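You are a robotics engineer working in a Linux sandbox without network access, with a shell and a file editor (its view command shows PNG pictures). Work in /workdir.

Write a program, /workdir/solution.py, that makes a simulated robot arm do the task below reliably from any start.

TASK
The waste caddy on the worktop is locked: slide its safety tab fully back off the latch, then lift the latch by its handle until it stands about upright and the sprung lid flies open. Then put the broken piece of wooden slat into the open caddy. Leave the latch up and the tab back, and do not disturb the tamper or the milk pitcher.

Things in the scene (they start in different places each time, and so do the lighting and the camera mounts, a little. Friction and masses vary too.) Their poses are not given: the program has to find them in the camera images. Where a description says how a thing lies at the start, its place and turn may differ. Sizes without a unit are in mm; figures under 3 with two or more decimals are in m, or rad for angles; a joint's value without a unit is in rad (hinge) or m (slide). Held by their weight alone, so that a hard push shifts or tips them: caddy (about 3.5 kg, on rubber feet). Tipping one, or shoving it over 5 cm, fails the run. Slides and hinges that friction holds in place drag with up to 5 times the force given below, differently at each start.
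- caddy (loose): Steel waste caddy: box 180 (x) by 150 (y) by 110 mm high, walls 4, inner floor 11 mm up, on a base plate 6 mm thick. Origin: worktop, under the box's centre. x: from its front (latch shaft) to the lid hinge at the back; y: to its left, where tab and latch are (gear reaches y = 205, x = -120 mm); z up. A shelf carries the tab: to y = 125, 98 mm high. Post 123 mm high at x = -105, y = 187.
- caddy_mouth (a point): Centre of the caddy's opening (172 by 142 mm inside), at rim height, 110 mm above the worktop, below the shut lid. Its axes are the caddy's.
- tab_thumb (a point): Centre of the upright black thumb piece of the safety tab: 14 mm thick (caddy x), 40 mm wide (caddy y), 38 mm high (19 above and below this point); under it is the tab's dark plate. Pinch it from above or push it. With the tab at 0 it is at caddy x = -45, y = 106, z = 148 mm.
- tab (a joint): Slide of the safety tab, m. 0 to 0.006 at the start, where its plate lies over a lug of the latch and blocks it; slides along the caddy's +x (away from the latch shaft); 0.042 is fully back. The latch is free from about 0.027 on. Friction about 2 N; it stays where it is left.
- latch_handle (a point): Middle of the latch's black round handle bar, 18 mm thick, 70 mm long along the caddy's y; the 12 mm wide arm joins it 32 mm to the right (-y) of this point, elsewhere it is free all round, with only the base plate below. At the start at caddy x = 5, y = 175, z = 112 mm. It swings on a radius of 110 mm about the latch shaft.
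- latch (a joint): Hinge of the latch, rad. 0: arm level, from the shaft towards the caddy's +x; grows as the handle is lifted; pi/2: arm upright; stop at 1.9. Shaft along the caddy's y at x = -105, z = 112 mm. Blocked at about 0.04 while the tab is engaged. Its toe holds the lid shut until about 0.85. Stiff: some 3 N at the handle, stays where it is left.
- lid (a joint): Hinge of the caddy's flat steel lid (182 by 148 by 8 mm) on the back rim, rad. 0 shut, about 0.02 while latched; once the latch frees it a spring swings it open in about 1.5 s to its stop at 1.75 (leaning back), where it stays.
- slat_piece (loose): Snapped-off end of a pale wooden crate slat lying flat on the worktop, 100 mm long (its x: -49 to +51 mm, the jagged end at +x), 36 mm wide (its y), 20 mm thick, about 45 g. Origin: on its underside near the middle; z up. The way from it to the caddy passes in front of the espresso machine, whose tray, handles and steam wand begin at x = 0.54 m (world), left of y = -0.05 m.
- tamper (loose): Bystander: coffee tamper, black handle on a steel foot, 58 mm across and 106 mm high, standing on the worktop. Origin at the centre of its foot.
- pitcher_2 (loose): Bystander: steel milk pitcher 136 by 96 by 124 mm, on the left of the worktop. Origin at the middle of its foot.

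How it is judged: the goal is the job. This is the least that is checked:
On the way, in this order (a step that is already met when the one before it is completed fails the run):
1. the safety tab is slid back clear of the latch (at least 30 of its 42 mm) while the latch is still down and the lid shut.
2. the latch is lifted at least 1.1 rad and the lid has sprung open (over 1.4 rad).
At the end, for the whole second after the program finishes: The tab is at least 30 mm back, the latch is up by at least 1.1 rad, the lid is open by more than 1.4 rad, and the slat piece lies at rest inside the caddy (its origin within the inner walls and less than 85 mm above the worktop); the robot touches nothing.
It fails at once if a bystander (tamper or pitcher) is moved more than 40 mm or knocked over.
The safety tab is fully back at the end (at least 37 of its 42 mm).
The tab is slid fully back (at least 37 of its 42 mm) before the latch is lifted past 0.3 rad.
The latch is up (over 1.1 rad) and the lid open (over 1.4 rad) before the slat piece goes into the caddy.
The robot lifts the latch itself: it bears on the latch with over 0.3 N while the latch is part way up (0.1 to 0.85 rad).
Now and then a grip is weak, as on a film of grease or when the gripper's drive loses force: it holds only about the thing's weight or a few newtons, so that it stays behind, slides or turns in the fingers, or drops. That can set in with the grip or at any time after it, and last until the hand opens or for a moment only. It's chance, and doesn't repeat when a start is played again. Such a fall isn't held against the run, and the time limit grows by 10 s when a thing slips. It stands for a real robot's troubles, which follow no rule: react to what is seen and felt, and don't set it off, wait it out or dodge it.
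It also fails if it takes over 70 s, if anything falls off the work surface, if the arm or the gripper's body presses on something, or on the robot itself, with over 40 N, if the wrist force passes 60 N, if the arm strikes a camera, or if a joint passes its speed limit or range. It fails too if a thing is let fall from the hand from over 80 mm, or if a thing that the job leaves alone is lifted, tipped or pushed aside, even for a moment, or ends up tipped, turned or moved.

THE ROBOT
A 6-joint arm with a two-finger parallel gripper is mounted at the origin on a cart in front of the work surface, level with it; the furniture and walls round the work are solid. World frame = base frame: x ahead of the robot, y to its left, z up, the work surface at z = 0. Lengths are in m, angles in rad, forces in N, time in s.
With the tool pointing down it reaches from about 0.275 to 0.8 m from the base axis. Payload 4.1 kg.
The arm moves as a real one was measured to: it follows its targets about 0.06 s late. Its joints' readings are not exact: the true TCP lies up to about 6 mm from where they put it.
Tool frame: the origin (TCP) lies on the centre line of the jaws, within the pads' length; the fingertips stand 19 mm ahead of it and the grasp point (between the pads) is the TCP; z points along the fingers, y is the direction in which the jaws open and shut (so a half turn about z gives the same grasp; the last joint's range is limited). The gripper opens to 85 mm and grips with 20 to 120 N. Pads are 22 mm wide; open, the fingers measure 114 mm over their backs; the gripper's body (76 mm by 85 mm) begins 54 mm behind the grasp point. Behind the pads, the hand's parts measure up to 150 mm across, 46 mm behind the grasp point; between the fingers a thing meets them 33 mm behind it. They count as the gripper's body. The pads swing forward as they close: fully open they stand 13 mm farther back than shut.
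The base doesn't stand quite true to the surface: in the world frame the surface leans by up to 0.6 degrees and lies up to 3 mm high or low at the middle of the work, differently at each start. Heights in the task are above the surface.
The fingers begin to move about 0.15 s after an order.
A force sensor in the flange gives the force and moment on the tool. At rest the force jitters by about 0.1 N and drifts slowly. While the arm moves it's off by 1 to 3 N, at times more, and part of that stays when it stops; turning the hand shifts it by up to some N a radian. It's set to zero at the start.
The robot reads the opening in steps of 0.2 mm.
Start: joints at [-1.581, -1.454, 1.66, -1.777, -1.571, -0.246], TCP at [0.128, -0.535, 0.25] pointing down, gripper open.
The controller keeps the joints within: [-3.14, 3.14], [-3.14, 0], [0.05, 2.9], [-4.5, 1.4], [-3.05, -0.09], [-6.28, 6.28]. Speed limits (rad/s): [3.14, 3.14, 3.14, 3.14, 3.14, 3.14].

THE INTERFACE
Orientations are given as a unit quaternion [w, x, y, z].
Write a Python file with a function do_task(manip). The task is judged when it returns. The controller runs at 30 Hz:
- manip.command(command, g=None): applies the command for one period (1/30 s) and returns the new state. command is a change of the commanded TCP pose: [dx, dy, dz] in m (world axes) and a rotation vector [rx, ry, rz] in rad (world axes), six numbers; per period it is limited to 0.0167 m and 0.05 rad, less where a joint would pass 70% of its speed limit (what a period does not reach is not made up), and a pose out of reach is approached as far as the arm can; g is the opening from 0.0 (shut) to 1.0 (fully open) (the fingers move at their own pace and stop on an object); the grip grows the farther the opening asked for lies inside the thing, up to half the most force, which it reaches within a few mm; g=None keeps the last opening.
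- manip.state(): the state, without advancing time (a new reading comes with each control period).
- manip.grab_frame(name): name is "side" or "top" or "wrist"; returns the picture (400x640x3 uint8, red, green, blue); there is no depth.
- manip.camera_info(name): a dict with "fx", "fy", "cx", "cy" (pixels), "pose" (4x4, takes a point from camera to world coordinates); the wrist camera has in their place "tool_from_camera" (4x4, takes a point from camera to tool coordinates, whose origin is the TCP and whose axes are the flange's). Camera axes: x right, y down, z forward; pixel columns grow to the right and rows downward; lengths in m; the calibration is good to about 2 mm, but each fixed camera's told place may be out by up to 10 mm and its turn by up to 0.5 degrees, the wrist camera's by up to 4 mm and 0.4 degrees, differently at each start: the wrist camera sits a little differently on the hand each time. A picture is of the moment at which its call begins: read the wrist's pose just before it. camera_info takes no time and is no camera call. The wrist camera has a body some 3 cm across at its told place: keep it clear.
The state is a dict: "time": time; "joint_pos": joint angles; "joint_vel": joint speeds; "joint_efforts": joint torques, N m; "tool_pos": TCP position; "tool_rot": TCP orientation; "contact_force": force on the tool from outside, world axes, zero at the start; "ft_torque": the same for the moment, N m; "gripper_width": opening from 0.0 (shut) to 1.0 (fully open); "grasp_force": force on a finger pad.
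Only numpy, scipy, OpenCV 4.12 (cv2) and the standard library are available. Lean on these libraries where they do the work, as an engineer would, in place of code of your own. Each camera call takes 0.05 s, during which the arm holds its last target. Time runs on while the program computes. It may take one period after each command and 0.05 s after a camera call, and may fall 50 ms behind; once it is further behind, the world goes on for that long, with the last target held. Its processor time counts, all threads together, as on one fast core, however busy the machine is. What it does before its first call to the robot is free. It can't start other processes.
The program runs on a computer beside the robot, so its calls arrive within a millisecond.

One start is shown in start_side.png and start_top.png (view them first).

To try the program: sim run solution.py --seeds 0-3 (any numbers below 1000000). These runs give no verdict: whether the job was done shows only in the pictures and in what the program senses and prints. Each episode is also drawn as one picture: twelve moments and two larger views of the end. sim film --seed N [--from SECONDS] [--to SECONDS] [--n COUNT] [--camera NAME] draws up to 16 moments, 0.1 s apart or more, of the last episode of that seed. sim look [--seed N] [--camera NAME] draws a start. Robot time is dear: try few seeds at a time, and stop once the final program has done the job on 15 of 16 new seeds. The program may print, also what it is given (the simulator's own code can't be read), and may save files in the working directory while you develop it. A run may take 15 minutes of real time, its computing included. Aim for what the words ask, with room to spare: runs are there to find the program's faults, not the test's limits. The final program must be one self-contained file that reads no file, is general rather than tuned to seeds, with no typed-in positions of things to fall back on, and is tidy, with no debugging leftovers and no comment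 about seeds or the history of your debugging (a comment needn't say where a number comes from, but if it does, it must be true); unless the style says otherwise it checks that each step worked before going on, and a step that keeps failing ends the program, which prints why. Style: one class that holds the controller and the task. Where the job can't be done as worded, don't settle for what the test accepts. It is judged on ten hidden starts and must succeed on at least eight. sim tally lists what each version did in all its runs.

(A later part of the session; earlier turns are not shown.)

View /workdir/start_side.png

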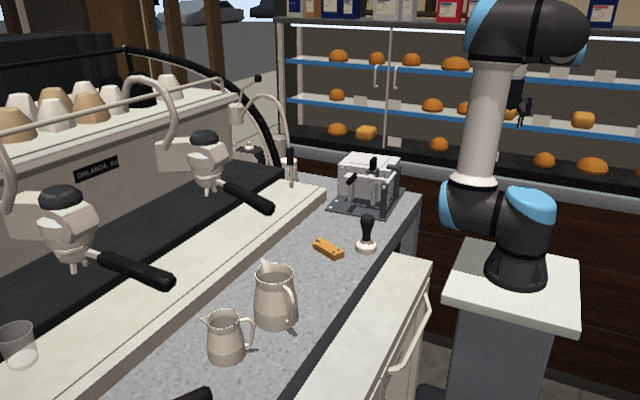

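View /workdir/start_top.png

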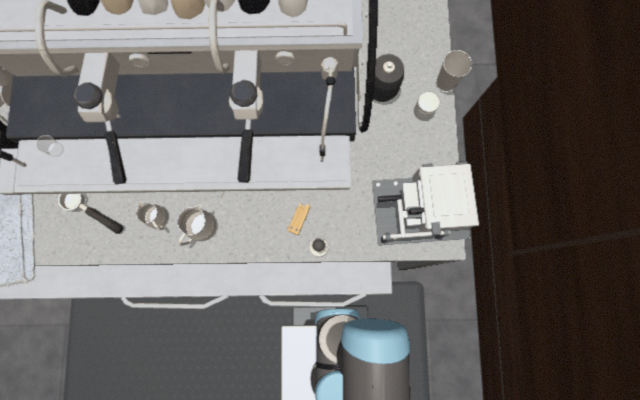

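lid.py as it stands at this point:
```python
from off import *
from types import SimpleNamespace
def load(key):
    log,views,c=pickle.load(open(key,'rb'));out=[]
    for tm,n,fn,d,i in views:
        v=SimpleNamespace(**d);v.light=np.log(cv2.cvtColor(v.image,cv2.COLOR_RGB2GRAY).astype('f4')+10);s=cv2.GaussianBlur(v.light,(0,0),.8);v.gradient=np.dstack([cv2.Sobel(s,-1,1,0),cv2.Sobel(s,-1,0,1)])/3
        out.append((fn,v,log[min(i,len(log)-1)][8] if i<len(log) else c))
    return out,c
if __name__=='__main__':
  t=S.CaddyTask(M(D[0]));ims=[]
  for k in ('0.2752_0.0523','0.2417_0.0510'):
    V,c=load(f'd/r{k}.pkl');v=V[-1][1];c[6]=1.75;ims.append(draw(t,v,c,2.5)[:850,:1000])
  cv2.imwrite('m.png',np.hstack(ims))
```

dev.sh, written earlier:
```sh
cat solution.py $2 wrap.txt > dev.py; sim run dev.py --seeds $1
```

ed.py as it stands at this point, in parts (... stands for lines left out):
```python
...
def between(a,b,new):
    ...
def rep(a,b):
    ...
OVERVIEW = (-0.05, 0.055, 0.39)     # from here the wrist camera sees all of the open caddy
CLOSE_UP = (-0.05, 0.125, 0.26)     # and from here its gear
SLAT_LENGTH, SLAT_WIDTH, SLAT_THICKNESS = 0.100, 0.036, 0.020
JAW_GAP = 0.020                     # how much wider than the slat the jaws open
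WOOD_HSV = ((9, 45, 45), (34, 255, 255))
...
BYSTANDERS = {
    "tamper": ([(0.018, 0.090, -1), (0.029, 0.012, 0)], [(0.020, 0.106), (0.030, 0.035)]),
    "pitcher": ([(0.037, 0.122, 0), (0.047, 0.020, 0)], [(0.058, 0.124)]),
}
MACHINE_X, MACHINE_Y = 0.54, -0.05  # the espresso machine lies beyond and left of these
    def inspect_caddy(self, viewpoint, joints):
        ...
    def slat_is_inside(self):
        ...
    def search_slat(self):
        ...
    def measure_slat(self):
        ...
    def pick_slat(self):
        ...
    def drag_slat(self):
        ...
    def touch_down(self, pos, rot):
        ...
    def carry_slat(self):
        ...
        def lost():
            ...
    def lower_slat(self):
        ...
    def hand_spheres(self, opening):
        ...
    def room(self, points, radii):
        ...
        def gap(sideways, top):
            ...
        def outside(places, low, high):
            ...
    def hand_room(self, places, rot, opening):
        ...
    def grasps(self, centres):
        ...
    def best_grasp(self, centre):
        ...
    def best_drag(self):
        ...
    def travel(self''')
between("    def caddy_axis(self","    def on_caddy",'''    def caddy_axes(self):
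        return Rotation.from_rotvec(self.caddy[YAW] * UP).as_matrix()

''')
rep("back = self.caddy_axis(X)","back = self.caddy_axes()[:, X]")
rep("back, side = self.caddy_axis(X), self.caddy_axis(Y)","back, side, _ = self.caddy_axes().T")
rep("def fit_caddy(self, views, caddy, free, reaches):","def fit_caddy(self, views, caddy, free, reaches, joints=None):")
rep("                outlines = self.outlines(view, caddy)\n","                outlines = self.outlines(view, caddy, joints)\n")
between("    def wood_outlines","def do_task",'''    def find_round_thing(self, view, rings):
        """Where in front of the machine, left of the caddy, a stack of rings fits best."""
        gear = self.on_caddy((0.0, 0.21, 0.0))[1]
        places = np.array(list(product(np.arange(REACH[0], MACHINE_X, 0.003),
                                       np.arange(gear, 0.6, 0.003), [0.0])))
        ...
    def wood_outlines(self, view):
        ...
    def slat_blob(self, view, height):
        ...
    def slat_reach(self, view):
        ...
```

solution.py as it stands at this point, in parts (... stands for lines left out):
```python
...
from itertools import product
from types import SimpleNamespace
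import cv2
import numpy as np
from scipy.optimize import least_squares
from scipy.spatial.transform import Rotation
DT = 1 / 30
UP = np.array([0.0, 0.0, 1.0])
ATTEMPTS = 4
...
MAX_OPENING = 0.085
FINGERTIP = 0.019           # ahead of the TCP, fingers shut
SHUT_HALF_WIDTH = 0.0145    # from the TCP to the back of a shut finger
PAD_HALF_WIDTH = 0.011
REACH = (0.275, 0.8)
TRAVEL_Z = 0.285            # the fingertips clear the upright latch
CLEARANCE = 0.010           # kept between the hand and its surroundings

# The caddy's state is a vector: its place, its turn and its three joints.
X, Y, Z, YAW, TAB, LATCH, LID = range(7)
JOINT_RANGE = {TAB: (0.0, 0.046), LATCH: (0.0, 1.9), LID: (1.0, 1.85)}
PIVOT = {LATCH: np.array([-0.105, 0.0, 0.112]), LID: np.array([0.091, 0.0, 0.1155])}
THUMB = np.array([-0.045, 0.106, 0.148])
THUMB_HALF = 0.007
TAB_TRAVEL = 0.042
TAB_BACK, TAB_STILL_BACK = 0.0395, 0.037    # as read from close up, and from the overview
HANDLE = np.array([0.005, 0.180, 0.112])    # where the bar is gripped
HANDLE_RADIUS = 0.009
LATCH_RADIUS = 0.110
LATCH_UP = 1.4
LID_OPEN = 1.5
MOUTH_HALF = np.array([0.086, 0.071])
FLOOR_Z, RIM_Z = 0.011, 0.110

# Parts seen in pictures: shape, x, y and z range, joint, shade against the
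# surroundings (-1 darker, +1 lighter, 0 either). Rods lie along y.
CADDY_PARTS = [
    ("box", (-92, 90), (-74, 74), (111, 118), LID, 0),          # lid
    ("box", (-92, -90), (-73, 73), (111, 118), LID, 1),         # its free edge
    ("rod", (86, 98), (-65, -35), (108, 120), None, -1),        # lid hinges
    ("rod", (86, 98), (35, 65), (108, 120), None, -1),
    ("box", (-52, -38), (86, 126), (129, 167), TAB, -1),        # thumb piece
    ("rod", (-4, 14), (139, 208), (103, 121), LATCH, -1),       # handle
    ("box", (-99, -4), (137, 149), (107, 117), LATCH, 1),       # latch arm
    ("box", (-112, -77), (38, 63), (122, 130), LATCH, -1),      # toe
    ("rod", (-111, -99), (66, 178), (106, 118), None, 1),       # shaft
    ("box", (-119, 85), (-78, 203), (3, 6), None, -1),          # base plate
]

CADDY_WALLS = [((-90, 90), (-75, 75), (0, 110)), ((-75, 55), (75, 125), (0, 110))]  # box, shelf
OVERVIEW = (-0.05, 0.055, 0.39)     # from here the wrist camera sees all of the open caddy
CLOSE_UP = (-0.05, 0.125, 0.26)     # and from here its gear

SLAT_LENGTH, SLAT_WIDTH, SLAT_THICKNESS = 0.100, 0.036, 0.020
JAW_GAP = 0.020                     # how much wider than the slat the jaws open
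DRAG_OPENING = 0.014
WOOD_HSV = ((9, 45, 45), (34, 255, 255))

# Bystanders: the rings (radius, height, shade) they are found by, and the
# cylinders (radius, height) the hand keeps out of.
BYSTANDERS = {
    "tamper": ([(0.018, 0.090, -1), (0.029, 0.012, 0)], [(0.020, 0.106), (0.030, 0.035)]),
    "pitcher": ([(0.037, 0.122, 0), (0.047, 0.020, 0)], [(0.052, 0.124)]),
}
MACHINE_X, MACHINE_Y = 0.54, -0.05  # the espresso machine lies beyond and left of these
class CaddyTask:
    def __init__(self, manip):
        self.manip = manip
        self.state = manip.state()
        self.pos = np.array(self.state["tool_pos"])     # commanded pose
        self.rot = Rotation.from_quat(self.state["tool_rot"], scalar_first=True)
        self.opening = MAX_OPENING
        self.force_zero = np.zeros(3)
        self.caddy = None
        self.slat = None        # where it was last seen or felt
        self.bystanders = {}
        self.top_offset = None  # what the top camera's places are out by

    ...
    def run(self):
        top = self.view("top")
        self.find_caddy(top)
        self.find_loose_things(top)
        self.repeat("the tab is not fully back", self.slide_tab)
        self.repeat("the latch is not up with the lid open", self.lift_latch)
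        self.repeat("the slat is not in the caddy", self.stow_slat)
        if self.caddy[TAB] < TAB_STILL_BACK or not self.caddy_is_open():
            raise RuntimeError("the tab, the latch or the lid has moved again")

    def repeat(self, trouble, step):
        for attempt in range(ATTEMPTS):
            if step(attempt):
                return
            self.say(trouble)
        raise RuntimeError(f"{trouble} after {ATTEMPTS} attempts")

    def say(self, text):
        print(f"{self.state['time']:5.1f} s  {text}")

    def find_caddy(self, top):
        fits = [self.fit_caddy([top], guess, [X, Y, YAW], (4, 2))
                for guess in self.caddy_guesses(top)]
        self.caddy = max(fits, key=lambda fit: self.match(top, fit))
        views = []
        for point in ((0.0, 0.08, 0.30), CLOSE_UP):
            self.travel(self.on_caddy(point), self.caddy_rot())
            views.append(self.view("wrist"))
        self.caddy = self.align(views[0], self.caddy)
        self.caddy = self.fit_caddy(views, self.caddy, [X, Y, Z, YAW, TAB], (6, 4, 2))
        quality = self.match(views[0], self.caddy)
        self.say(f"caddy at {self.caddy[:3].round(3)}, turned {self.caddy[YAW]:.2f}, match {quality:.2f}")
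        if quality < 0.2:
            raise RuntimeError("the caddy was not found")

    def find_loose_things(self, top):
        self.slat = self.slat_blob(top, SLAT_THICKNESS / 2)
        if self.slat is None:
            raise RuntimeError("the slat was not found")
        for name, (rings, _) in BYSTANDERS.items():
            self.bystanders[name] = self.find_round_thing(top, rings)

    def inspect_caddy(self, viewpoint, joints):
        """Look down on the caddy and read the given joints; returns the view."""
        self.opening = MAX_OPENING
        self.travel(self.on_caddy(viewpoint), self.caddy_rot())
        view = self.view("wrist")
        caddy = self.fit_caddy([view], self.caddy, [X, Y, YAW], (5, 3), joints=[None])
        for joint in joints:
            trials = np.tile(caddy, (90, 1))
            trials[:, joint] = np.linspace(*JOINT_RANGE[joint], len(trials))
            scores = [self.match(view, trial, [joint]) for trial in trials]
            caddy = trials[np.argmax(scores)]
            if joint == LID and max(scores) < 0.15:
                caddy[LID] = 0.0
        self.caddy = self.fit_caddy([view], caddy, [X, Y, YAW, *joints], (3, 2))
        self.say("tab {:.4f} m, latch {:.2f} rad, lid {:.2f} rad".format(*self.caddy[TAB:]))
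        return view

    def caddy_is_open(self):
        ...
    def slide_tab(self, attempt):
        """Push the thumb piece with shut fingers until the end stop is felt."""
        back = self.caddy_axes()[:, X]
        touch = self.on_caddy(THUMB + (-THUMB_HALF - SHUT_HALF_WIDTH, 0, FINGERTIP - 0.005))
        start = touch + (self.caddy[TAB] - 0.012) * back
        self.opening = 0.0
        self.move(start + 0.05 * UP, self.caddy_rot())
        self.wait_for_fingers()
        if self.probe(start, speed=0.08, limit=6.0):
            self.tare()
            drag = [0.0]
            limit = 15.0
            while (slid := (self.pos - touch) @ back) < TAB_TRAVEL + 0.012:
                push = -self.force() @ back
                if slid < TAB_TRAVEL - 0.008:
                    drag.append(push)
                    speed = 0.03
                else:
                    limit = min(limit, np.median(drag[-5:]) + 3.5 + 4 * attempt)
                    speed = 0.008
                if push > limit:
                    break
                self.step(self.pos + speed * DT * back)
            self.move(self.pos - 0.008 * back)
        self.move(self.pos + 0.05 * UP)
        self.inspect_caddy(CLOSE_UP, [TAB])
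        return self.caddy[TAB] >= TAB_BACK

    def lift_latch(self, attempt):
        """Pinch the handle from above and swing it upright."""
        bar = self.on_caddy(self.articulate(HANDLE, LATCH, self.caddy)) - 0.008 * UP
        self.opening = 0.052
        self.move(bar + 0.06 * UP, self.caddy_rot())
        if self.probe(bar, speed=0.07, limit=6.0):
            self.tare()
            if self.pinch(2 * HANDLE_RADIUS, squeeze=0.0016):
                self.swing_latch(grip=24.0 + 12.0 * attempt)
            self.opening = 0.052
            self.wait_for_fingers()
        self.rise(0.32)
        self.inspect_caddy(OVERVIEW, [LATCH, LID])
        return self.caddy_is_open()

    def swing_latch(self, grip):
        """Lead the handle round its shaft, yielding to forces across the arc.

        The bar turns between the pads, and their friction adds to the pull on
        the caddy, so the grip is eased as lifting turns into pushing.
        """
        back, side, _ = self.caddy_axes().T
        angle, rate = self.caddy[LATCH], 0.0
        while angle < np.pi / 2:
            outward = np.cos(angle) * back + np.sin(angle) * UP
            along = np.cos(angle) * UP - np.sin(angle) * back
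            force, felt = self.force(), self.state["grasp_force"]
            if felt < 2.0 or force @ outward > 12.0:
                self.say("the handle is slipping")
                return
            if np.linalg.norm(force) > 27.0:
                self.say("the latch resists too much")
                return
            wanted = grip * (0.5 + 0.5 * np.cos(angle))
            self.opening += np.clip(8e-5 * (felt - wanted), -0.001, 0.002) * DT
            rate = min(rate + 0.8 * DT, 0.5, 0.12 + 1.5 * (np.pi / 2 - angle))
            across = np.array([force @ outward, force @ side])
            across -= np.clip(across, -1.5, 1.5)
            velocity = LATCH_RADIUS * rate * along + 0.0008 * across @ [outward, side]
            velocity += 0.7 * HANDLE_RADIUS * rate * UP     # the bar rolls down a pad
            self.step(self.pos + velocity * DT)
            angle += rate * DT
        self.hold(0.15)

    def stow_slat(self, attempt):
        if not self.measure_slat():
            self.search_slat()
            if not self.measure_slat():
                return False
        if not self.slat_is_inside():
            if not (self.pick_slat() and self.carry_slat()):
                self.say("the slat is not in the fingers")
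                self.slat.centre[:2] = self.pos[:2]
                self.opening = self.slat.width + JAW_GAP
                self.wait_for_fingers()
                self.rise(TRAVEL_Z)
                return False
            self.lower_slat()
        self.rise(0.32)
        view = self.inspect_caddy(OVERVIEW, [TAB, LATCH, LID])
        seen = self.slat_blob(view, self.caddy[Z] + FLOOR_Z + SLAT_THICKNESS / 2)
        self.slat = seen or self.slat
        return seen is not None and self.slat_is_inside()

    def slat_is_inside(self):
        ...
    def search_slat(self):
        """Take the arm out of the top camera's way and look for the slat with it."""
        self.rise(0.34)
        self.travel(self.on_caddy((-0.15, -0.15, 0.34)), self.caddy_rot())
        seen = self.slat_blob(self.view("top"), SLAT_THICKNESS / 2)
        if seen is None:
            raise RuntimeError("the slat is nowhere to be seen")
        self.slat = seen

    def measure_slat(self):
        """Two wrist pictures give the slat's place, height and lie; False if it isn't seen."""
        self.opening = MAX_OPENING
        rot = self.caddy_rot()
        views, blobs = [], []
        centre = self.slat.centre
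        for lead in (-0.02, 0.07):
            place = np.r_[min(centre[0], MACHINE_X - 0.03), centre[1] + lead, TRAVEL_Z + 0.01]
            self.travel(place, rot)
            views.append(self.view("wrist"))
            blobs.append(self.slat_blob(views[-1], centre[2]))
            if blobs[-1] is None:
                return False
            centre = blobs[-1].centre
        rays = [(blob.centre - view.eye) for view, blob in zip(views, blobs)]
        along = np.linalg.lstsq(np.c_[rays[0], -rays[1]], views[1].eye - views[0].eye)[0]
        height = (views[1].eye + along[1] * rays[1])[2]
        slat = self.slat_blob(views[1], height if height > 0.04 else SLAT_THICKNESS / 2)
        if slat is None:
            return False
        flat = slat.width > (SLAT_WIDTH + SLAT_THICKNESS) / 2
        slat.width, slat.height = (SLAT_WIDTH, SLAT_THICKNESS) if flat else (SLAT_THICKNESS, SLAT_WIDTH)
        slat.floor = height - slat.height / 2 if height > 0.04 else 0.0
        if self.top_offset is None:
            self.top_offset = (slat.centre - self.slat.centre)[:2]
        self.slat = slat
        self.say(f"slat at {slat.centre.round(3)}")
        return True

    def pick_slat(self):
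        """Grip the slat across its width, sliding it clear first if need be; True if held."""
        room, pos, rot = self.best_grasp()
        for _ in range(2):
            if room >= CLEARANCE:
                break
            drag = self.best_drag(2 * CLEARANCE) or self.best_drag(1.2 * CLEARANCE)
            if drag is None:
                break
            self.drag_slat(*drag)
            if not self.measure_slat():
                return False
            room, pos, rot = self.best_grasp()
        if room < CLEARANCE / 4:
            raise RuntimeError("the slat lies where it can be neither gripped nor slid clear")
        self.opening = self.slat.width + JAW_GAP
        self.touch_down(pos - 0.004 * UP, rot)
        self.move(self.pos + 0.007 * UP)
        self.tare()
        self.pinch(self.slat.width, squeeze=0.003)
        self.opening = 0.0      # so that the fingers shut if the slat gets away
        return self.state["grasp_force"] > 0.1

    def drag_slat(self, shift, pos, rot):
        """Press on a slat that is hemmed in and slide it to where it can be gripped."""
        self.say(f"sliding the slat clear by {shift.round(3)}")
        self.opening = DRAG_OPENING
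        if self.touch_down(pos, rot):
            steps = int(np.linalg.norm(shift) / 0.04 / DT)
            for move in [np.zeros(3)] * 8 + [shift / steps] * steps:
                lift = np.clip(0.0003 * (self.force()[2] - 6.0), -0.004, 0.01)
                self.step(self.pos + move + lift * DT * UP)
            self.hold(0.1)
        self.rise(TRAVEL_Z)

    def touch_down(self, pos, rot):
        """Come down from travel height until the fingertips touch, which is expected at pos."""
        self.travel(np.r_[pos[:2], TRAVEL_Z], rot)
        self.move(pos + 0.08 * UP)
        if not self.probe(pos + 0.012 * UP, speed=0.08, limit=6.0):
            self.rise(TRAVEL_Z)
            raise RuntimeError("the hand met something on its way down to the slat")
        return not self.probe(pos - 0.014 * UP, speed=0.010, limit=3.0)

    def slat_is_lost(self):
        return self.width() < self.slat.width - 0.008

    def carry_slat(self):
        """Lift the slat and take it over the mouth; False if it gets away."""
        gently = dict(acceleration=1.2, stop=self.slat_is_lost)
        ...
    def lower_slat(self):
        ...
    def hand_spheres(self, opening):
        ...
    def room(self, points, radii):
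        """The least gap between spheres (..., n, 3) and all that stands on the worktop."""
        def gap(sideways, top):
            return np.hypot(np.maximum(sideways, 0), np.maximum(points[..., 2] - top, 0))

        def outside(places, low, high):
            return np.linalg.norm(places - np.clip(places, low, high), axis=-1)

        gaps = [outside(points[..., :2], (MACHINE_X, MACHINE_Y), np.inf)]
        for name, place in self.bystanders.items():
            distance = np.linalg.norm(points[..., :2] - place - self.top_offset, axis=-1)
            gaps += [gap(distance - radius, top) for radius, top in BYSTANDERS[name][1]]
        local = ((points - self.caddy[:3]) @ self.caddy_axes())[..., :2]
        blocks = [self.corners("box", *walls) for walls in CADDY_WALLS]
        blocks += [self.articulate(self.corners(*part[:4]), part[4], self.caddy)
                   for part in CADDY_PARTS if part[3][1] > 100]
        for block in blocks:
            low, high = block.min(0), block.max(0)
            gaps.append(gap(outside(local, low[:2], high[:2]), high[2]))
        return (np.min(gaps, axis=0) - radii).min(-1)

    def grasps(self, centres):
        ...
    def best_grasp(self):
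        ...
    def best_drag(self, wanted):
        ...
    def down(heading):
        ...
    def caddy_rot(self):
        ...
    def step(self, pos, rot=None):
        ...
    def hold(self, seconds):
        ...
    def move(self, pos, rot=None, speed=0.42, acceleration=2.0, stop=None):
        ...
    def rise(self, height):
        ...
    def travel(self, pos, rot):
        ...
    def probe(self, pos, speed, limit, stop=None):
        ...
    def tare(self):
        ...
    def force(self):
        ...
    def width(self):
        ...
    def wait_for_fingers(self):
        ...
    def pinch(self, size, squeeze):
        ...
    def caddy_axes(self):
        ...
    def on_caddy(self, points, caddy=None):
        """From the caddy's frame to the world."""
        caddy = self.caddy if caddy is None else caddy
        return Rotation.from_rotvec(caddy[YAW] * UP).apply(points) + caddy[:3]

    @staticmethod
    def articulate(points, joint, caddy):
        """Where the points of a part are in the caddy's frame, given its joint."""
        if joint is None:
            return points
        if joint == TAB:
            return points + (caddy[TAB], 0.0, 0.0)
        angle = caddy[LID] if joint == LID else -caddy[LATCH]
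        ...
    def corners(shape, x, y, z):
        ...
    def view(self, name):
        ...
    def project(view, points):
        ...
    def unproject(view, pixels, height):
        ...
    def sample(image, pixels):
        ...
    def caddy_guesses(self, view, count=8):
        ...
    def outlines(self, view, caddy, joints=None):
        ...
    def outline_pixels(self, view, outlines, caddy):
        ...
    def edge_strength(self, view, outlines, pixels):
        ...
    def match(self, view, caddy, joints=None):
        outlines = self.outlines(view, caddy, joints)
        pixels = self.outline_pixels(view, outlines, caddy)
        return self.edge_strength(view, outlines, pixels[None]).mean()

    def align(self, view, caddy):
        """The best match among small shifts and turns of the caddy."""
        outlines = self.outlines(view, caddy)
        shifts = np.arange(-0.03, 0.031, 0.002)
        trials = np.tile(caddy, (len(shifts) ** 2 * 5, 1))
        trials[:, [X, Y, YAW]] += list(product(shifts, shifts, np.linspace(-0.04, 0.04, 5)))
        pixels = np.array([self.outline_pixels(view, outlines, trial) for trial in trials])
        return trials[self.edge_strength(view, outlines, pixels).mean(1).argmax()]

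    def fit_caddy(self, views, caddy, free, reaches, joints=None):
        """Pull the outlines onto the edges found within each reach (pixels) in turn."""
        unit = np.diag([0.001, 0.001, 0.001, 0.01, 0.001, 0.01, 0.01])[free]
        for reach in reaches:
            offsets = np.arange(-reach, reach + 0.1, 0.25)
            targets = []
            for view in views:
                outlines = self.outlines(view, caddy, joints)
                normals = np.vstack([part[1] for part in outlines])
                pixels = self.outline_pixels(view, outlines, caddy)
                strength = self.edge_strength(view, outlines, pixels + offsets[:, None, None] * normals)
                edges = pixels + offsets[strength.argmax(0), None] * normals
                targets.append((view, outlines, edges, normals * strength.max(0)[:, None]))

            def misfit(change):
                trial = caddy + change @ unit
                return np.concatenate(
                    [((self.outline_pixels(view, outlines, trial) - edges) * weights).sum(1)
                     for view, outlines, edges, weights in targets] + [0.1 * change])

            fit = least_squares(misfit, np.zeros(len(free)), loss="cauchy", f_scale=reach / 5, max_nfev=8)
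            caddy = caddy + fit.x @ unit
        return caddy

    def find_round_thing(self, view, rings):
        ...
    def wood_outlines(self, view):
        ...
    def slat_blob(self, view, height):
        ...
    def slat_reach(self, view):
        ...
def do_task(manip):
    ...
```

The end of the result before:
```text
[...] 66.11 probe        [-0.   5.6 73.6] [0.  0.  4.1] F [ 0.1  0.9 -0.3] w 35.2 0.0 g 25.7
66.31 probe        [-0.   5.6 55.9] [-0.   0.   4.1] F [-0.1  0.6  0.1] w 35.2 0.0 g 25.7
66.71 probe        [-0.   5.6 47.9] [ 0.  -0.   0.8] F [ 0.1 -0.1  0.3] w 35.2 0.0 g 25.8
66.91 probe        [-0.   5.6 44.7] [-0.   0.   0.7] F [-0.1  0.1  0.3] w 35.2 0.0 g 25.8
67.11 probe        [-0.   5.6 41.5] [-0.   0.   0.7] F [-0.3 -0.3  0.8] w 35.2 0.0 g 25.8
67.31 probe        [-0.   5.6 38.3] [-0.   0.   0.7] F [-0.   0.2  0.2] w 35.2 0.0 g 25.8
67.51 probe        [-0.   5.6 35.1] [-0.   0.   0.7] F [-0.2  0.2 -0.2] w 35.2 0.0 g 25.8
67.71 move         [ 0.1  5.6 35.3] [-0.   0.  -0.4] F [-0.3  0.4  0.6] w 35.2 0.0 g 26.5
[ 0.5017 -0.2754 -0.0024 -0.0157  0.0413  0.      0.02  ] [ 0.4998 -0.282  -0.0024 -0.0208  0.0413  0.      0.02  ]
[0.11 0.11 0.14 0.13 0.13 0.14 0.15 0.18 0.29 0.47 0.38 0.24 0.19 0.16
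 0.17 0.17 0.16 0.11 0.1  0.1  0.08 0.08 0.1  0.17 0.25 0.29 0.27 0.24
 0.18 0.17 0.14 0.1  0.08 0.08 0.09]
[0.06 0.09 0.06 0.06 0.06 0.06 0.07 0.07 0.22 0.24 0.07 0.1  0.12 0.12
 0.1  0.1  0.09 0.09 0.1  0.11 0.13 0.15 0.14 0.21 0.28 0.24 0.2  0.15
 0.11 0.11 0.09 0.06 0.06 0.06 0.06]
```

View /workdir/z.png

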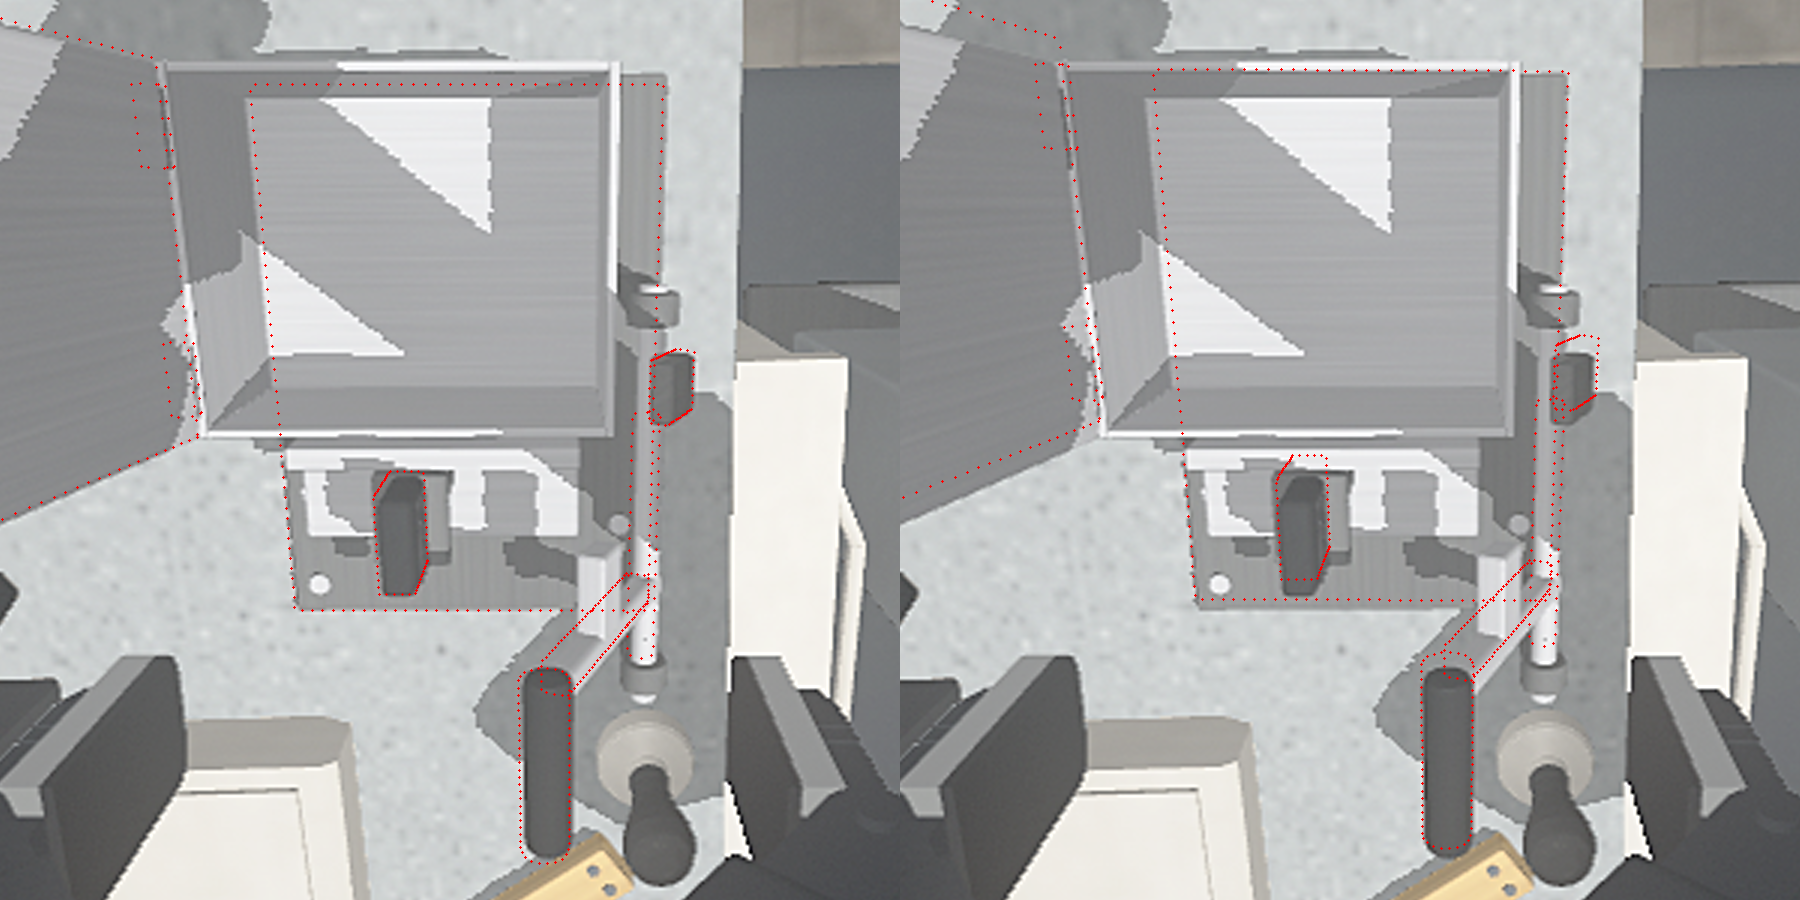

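```bash
cd /workdir; cat edh.py - > ed7.py <<'E'
rep("(-119, 85), (-78, 203)","(-120, 85), (-84, 204)")
rep('("rod", (-4, 14), (139, 208), (103, 121), LATCH, -1),      ','("rod", (-3, 14), (139, 207), (103, 121), LATCH, -1),      ')
between("        caddy = self.fit_caddy([view], self.caddy, [X, Y, YAW], (5, 3)","        self.say(\"tab {",'''        caddy = self.caddy
        ranges = {TAB: (0.0, 0.046), LATCH: (0.0, self.latch_led + 0.15), LID: (1.0, 1.85)}
        for joint in joints:
            trials = np.tile(caddy, (110, 1))
            trials[:, joint] = np.linspace(*ranges[joint], len(trials))
            scores = [self.match(view, trial, [joint]) for trial in trials]
            caddy = trials[np.argmax(scores)]
            if joint == LID and max(scores) < 0.16:     # no raised lid in the picture
                caddy[LID] = 0.0
        self.caddy = self.fit_caddy([view], caddy, [X, Y, YAW, *joints], (4, 3, 2))
''')
rep("JOINT_RANGE = {TAB: (0.0, 0.046), LATCH: (0.0, 1.9), LID: (1.0, 1.85)}\n","")
rep("def fit_caddy(self, views, caddy, free, reaches, joints=None):","def fit_caddy(self, views, caddy, free, reaches):")
rep("                outlines = self.outlines(view, caddy, joints)\n","                outlines = self.outlines(view, caddy)\n")
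rep("        self.slat = None ","        self.latch_led = 0.0    # the farthest the hand has led the latch\n        self.slat = None ")
rep("            angle += rate * DT\n","            angle += rate * DT\n            self.latch_led = max(self.latch_led, angle)\n")
rep("(-0.15, -0.15, 0.34)","(-0.13, -0.07, 0.34)")
between('        self.repeat("the latch is not up with the lid open", self.lift_latch)',"    def repeat",'''        self.open_caddy()
        self.repeat("the slat is not in the caddy", self.stow_slat)
        self.open_caddy()       # a falling slat can knock the latch
        if self.caddy[TAB] < TAB_STILL_BACK:
            raise RuntimeError("the tab is no longer back")

    def open_caddy(self):
        if not self.caddy_is_open():
            self.repeat("the latch is not up with the lid open", self.lift_latch)

''')
rep("LATCH_UP = 1.4","LATCH_UP = 1.42")
open('solution.py','w').write(s)
E
python3 ed7.py; cat > re.py.txt <<'E'
from lid import *
import os
t=S.CaddyTask(M(D[0]));t.travel=lambda *a:0;t.say=lambda x:0
for f in sorted(glob.glob('d/r*'),key=os.path.getmtime):
    log,views,c=pickle.load(open(f,'rb'));V,_=load(f);o=''
    fv=[v for fn,v,_ in V if fn=='find_caddy'];c=log[150][8].copy();c=t.fit_caddy(fv,c,[0,1,2,3,4],(4,2));t.caddy=c.copy();t.latch_led=1.57
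    for k,v in enumerate([v for fn,v,_ in V if fn=='inspect_caddy']):
        t.view=lambda n:v;t.inspect_caddy((0,0,0),[4] if k==0 else [4,5,6]);e=t.caddy
        o+=' | %4.1f %4.1f %3.0f  %.1f %.2f %.2f (%.2f %.2f)'%(*((e-c)[[0,1,3]]*1000),e[4]*1000,e[5],e[6],t.match(v,e,[5]),t.match(v,e,[6]))
    print(f[3:9],o)
E
python3 - < re.py.txt
```

```text
0.2752  |  0.1  0.2  -2  41.5 0.00 0.02 (0.48 0.23) | -1.5  0.4  -1  41.4 1.54 1.74 (0.52 0.39) | -1.4  0.5  -2  41.4 1.55 1.74 (0.53 0.42)
0.2417  |  0.6  0.0   1  41.9 0.00 0.02 (0.50 0.31) | -2.0  0.1   0  42.6 1.55 1.75 (0.47 0.49) | -2.2  0.1   1  42.8 1.54 1.75 (0.48 0.48)
0.2701  |  0.3  0.0  -0  41.3 0.00 0.02 (0.46 0.26) | -4.2 -0.4  22  42.8 1.49 1.75 (0.50 0.46) | -4.7  1.2  18  42.8 1.49 1.75 (0.54 0.48)
0.2473  |  0.3  0.1   1  41.5 0.00 0.02 (0.47 0.27) | -0.1  0.6   7  42.1 1.56 1.75 (0.41 0.48) | -0.3  0.9   5  42.0 1.56 1.75 (0.40 0.49)
0.2416  |  0.2  0.3  -0  41.0 0.00 0.02 (0.53 0.32) | -1.2  0.4   9  41.6 1.54 1.74 (0.54 0.57) | -1.3  0.2  10  41.8 1.53 1.74 (0.54 0.56)
0.2757  |  0.2 -0.2  -2  42.0 0.00 0.02 (0.48 0.25) | -5.2 -0.4   6  43.3 1.50 1.76 (0.51 0.46) | -4.9  0.5  11  43.2 1.50 1.75 (0.56 0.48)
0.2526  |  0.5  0.1   2  40.9 0.00 0.02 (0.49 0.27) | -3.7 -0.3  22  41.9 1.50 1.74 (0.43 0.56) | -4.1  0.7  18  42.0 1.50 1.74 (0.44 0.56)
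0.2503  |  0.5  0.2   1  40.9 0.00 0.02 (0.45 0.26) | -1.9 -0.2   0  41.5 1.55 1.74 (0.46 0.51) | -1.9  1.1   5  42.3 1.54 1.74 (0.48 0.52)
0.2427  |  0.2  0.0  -1  41.9 0.00 0.02 (0.48 0.32) | -1.1  0.2  -4  42.0 1.56 1.74 (0.50 0.35) | -0.9  0.1  -2  42.1 1.56 1.74 (0.50 0.35)
0.2438  |  0.2 -0.0  -2  41.6 0.00 0.02 (0.50 0.23) | -1.9  0.3  -2  41.8 1.55 1.75 (0.52 0.41)
0.2329  |  0.2  0.1  -1  41.3 0.00 0.02 (0.48 0.23) | -1.6  0.7   0  42.4 0.33 -0.01 (0.52 0.47) | -1.9  0.6  -3  42.5 1.59 1.74 (0.47 0.47) | -2.0  0.6  -3  42.6 1.59 1.74 (0.46 0.47)
0.2471  |  0.3  0.1   0  42.1 0.00 0.02 (0.49 0.32) | -0.1  0.7   3  42.4 0.76 0.08 (0.53 0.60) | -1.4  0.1  -3  42.9 1.57 1.76 (0.49 0.51) | -1.6  0.2  -3  43.1 1.56 1.76 (0.49 0.51)
0.2378  |  0.1  0.1  -0  41.5 0.00 0.02 (0.47 0.24) | -1.1 -0.0   2  42.3 1.17 1.74 (0.48 0.36) | -1.1  0.7  -0  42.1 1.17 1.74 (0.49 0.35)
```

```bash
cd /workdir; cat edh.py - > ed8.py <<'E'
between("            scores = [self.match(view, trial","        self.say(\"tab {",'''            caddy = max(trials, key=lambda trial: self.match(view, trial, [joint]))
        self.caddy = self.fit_caddy([view], caddy, [X, Y, YAW, *joints], (4, 3, 2))
        if LID in joints and self.match(view, self.caddy, [LID]) < MIN_MATCH:
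            self.caddy[LID] = 0.0   # no raised lid in the picture
''')
rep("if quality < 0.2:","if quality < MIN_MATCH:")
rep("\nCADDY_WALLS","MIN_MATCH = 0.2     # a fit with a poorer edge score is not believed\n\nCADDY_WALLS")
rep('''        self.touch_down(pos - 0.004 * UP, rot)
''','''        touch = pos - 0.004 * UP
        if not self.come_down(touch, rot):
            return False
        self.feel_down(touch)
''')
rep("if self.touch_down(pos, rot):","if self.come_down(pos, rot) and self.feel_down(pos):")
between("    def touch_down","    def slat_is_lost",'''    def come_down(self, touch, rot):
        """From travel height to just above an expected touch; False if something is in the way."""
        self.travel(np.r_[touch[:2], TRAVEL_Z], rot)
        self.move(touch + 0.08 * UP)
        return self.probe(touch + 0.012 * UP, speed=0.08, limit=6.0)

    def feel_down(self, touch):
        """Creep down past an expected touch; True if the fingertips met something."""
        return not self.probe(touch - 0.014 * UP, speed=0.009, limit=3.0)

''')
rep('''    def find_caddy(self, top):
''','''    def find_caddy(self, top):
        """Roughly from the top picture, then closely from two wrist pictures."""
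''')
rep('''    def stow_slat(self, attempt):
''','''    def stow_slat(self, _attempt):
        """Take the slat from wherever it lies to the caddy; True if it is then seen inside."""
''')
rep('''    def repeat(self, trouble, step):
''','''    def repeat(self, trouble, step):
        """Run a step until its own check passes; give up if it keeps failing."""
''')
rep('''        height = (views[1].eye + along[1] * rays[1])[2]
        slat = self.slat_blob(views[1], height if height > 0.04 else SLAT_THICKNESS / 2)
''','''        height = (views[1].eye + along[1] * rays[1])[2]
        raised = height > 0.04      # it lies on something other than the worktop
        slat = self.slat_blob(views[1], height if raised else SLAT_THICKNESS / 2)
''')
rep("slat.height / 2 if height > 0.04 else 0.0","slat.height / 2 if raised else 0.0")
rep("bar = self.on_caddy(self.articulate(HANDLE, LATCH, self.caddy)) - 0.008 * UP","bar = self.on_caddy(self.articulate(HANDLE, LATCH, self.caddy)) - 0.008 * UP   # deep in the pads")
rep("""            for move in [np.zeros(3)] * 8 + [shift / steps] * steps:
                lift = np.clip(0.0003 * (self.force()[2] - 6.0), -0.004, 0.01)
                self.step(self.pos + move + lift * DT * UP)""","""            for slide in [np.zeros(3)] * 8 + [shift / steps] * steps:
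                lift = np.clip(0.0003 * (self.force()[2] - DRAG_PRESS), -0.004, 0.01)
                self.step(self.pos + slide + lift * DT * UP)""")
rep("DRAG_OPENING = 0.014\n","DRAG_OPENING, DRAG_PRESS = 0.014, 6.0\n")
import re
s=re.sub(r' *print\("room".*\n','',s)
open('solution.py','w').write(s)
E
python3 ed8.py; python3 - < re.py.txt | tail -3; sed -n '/def pick_slat/,/- motion/p' solution.py; grep -n print solution.py; awk 'length>110' solution.py; python3 -m pyflakes solution.py; sh dev.sh 203 fc.txt | grep -v drawn
```

```text
0.2329  |  0.2  0.1  -1  41.3 0.00 0.02 (0.48 0.23) | -0.7  0.7   3  41.8 0.34 0.00 (0.53 0.42) | -1.9  0.6  -3  42.4 1.60 1.74 (0.47 0.48) | -2.0  0.7  -3  42.5 1.59 1.74 (0.46 0.47)
0.2471  |  0.3  0.1   0  42.1 0.00 0.02 (0.49 0.32) |  1.9  1.4   6  40.7 0.79 0.00 (0.50 0.38) | -1.3  0.1  -3  42.9 1.57 1.76 (0.49 0.51) | -1.5  0.2  -3  43.1 1.57 1.76 (0.49 0.51)
0.2378  |  0.1  0.1  -0  41.5 0.00 0.02 (0.47 0.24) | -1.1 -0.0   2  42.3 1.17 1.74 (0.48 0.36) | -1.1  0.7  -0  42.1 1.17 1.74 (0.49 0.35)
    def pick_slat(self):
        """Grip the slat across its width, sliding it clear first if need be; True if held."""
        room, pos, rot = self.best_grasp()
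        for _ in range(2):
            if room >= CLEARANCE:
                break
            drag = self.best_drag(2 * CLEARANCE) or self.best_drag(1.2 * CLEARANCE)
            if drag is None:
                break
            self.drag_slat(*drag)
            if not self.measure_slat():
                return False
            room, pos, rot = self.best_grasp()
        if room < CLEARANCE / 4:
            raise RuntimeError("the slat lies where it can be neither gripped nor slid clear")
        self.opening = self.slat.width + JAW_GAP
        touch = pos - 0.004 * UP
        if not self.come_down(touch, rot):
            return False
        self.feel_down(touch)
        self.move(self.pos + 0.007 * UP)
        self.tare()
        self.pinch(self.slat.width, squeeze=0.003)
        self.opening = 0.0      # so that the fingers shut if the slat gets away
        return self.state["grasp_force"] > 0.1

    def drag_slat(self, shift, pos, rot):
        """Press on a slat that is hemmed in and slide it to where it can be gripped."""
        self.say(f"sliding the slat clear by {shift.round(3)}")
        self.opening = DRAG_OPENING
        if self.come_down(pos, rot) and self.feel_down(pos):
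            steps = int(np.linalg.norm(shift) / 0.04 / DT)
            for slide in [np.zeros(3)] * 8 + [shift / steps] * steps:
                lift = np.clip(0.0003 * (self.force()[2] - DRAG_PRESS), -0.004, 0.01)
                self.step(self.pos + slide + lift * DT * UP)
            self.hold(0.1)
        self.rise(TRAVEL_Z)

    def come_down(self, touch, rot):
        """From travel height to just above an expected touch; False if something is in the way."""
        self.travel(np.r_[touch[:2], TRAVEL_Z], rot)
        self.move(touch + 0.08 * UP)
        return self.probe(touch + 0.012 * UP, speed=0.08, limit=6.0)

    def feel_down(self, touch):
        """Creep down past an expected touch; True if the fingertips met something."""
        return not self.probe(touch - 0.014 * UP, speed=0.009, limit=3.0)

    def slat_is_lost(self):
        return self.width() < self.slat.width - 0.008

    def carry_slat(self):
        """Lift the slat and take it over the mouth; False if it gets away."""
        gently = dict(acceleration=1.2, stop=self.slat_is_lost)
        return (self.move(self.pos + 0.02 * UP, speed=0.06, **gently)
                and self.move(np.r_[self.pos[:2], TRAVEL_Z], **gently)
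                and self.move(self.on_caddy((0.0, 0.0, TRAVEL_Z)), self.caddy_rot(), **gently))

    def lower_slat(self):
        """Centre the slat over the mouth, set it on the floor and let go."""
        self.hold(0.15)
        reach = self.slat_reach(self.view("wrist"))
        level = reach is not None and abs(reach - SLAT_LENGTH / 2) < 0.025
        side = reach - SLAT_LENGTH / 2 if level else 0.0
        rest = self.on_caddy((0.0, np.clip(side, -0.015, 0.015), FLOOR_Z + FINGERTIP + 0.002))
        lost = self.slat_is_lost
        if (self.move(rest + 0.13 * UP, acceleration=1.2, stop=lost)
                and self.probe(rest + (0.018 if level else 0.06) * UP, speed=0.09, limit=5.0, stop=lost)):
            self.probe(rest - 0.014 * UP, speed=0.016, limit=3.0, stop=lost)
        self.slat.centre = self.pos.copy()
        if self.pos[2] > self.caddy[Z] + RIM_Z - 0.01 and not lost():
            raise RuntimeError("the slat does not go through the caddy's mouth")
        self.move(self.pos + 0.001 * UP)
        self.opening = self.slat.width + 0.014
        self.wait_for_fingers()

    # ------------------------------------------------------------- clearance

    def hand_spheres(self, opening):
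        """The hand and its camera as rows of x, y, z (tool frame) and radius."""
        finger = opening / 2 + 0.007
        spheres = [(x, side * finger, z, 0.008)
                   for x, side, z in product((-0.004, 0.004), (-1, 1), (0.010, -0.005, -0.020))]
        spheres += [(x, side * y, z, 0.011) for x, side, y, z in product(
            (-0.008, 0.008), (-1, 1), (0.04, max(finger + 0.015, 0.058)), (-0.044, -0.066, -0.088))]
        spheres += [(0.027 * np.cos(a), 0.031 * np.sin(a), z, 0.012)
                    for a, z in product(np.arange(12) * np.pi / 6, (-0.062, -0.11, -0.25))]
        camera = np.array(self.manip.camera_info("wrist")["tool_from_camera"])[:3, 3]
        return np.array(spheres + [(*camera, 0.020)])

    def room(self, points, radii):
        """The least gap between spheres (..., n, 3) and all that stands on the worktop."""
        def gap(sideways, top):
            return np.hypot(np.maximum(sideways, 0), np.maximum(points[..., 2] - top, 0))

        def outside(places, low, high):
            return np.linalg.norm(places - np.clip(places, low, high), axis=-1)

        gaps = [outside(points[..., :2], (MACHINE_X, MACHINE_Y), np.inf)]
        for name, place in self.bystanders.items():
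            distance = np.linalg.norm(points[..., :2] - place - self.top_offset, axis=-1)
            gaps += [gap(distance - radius, top) for radius, top in BYSTANDERS[name][1]]
        local = ((points - self.caddy[:3]) @ self.caddy_axes())[..., :2]
        blocks = [self.corners("box", *walls) for walls in CADDY_WALLS]
        blocks += [self.articulate(self.corners(*part[:4]), part[4], self.caddy)
                   for part in CADDY_PARTS if part[3][1] > 100]
        for block in blocks:
            low, high = block.min(0), block.max(0)
            gaps.append(gap(outside(local, low[:2], high[:2]), high[2]))
        return (np.min(gaps, axis=0) - radii).min(-1)

    def grasps(self, centres):
        """Room (grasp, centre) and poses of the grasps across the slat, were it at each centre."""
        slat = self.slat
        poses = [(shift * slat.axis + (slat.floor + FINGERTIP + 0.002) * UP,
                  self.down(np.arctan2(way * slat.axis[1], way * slat.axis[0])))
                 for shift, way in product((0.0, -0.012, 0.012), (1, -1))]
        hand = self.hand_spheres(slat.width + JAW_GAP)
        places = centres[..., None, :] * (1, 1, 0)
        rooms = [self.room(places + offset + rot.apply(hand[:, :3]), hand[:, 3]) for offset, rot in poses]
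        return np.array(rooms), poses

    def best_grasp(self):
        """Room, place and turn of a clear grasp, near the slat's middle and with little turning."""
        centre = self.slat.centre
        rooms, poses = self.grasps(centre)
        merit = [min(room, 2 * CLEARANCE) - 0.3 * np.linalg.norm(offset[:2])
                 - 0.0005 * (rot * self.caddy_rot().inv()).magnitude() + (room >= CLEARANCE)
                 for room, (offset, rot) in zip(rooms, poses)]
        best = np.argmax(merit)
        return rooms[best], centre * (1, 1, 0) + poses[best][0], poses[best][1]

    def best_drag(self, wanted):
        """The shortest slide that gives a grasp the wanted room, and the pose to press in."""
        slat = self.slat
        heading = np.arctan2(slat.axis[1], slat.axis[0])
        top = np.r_[slat.centre[:2], slat.floor + slat.height]
        hand = self.hand_spheres(DRAG_OPENING)
        poses, costs = [], []
        across = np.cross(UP, slat.axis) * slat.width / 4
        for lean, turn in product((0.0, 0.25, -0.25, 0.45, -0.45), np.arange(12) * np.pi / 6):
            rot = self.down(heading + turn) * Rotation.from_euler("y", lean)
            tip = rot.apply((-np.sign(lean) * PAD_HALF_WIDTH, 0.0, FINGERTIP))
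            effort = (0.02 * abs(lean) + 0.003 * abs(np.cos(turn))
                      + 0.0005 * (rot * self.caddy_rot().inv()).magnitude())
            for along, side in product((0.0, -0.025, 0.025), (0, -1, 1)):
                poses.append((top + along * slat.axis + side * across - tip, rot))
                costs.append(effort + 0.4 * abs(along) + 0.004 * abs(side))
        hands = np.array([pos + rot.apply(hand[:, :3]) for pos, rot in poses])
        usable = np.flatnonzero(self.room(hands, hand[:, 3]) > CLEARANCE / 2)
        body = top + np.linspace(-0.035, 0.035, 5)[:, None] * slat.axis - 0.01 * UP
        shares = np.linspace(0, 1, 4)[:, None]
        ways = np.arange(16) * np.pi / 8
        for distance in np.arange(0.03, 0.151, 0.015):
            shifts = distance * np.c_[np.cos(ways), np.sin(ways), 0 * ways]
            rooms = self.grasps(top + shifts)[0].max(0)
            for index in np.argsort(-rooms):
                shift = shifts[index]
                if rooms[index] < wanted:
                    break
                if shift[0] < -0.001 and body[:, 0].min() + shift[0] < MACHINE_X - 0.13:
                    continue    # too near the worktop's edge
                path = self.room(body + (shares * shift)[:, None], slat.width / 2)
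                if path.min() < min(path[0] - 0.002, CLEARANCE):
                    continue
                gaps = self.room(hands[usable] + (shares * shift)[:, None, None], hand[:, 3]).min(0)
                if np.any(gaps > CLEARANCE / 2):
                    merit = np.minimum(gaps, 2 * CLEARANCE) - np.take(costs, usable) + (gaps > CLEARANCE / 2)
                    return shift, *poses[usable[merit.argmax()]]
        return None

    # ---------------------------------------------------------------- motion
117:        print(f"{self.state['time']:5.1f} s  {text}")
seed 203: stopped at 70.00 s: out of time (70.0 s, 1.38 s of it while the program computed)
  peaks (forces smoothed over 0.04 s; joint_speed as a share of its limit): {'wrist_N': 19.6, 'joint_speed': 0.55}
  printed:
      3.2 s  caddy at [ 0.502 -0.276 -0.003], turned -0.01, match 0.38
     10.2 s  tab 0.0416 m, latch 0.00 rad, lid 0.02 rad
    inject latch
     16.3 s  the handle is slipping
     18.2 s  tab 0.0416 m, latch 1.19 rad, lid 1.74 rad
     18.2 s  the latch is not up with the lid open
     25.4 s  tab 0.0416 m, latch 1.47 rad, lid 1.70 rad
     27.9 s  slat at [0.449 0.124 0.01 ]
    inject drop [ 0.467 -0.028  0.284]
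     37.3 s  the slat is not in the fingers
     38.2 s  the slat is not in the caddy
     40.0 s  slat at [ 0.434 -0.054  0.01 ]
     40.0 s  sliding the slat clear by [0.021 0.021 0.   ]
     49.8 s  slat at [ 0.455 -0.033  0.01 ]
     69.5 s  tab 0.0419 m, latch 1.41 rad, lid 1.74 rad
1 run
```

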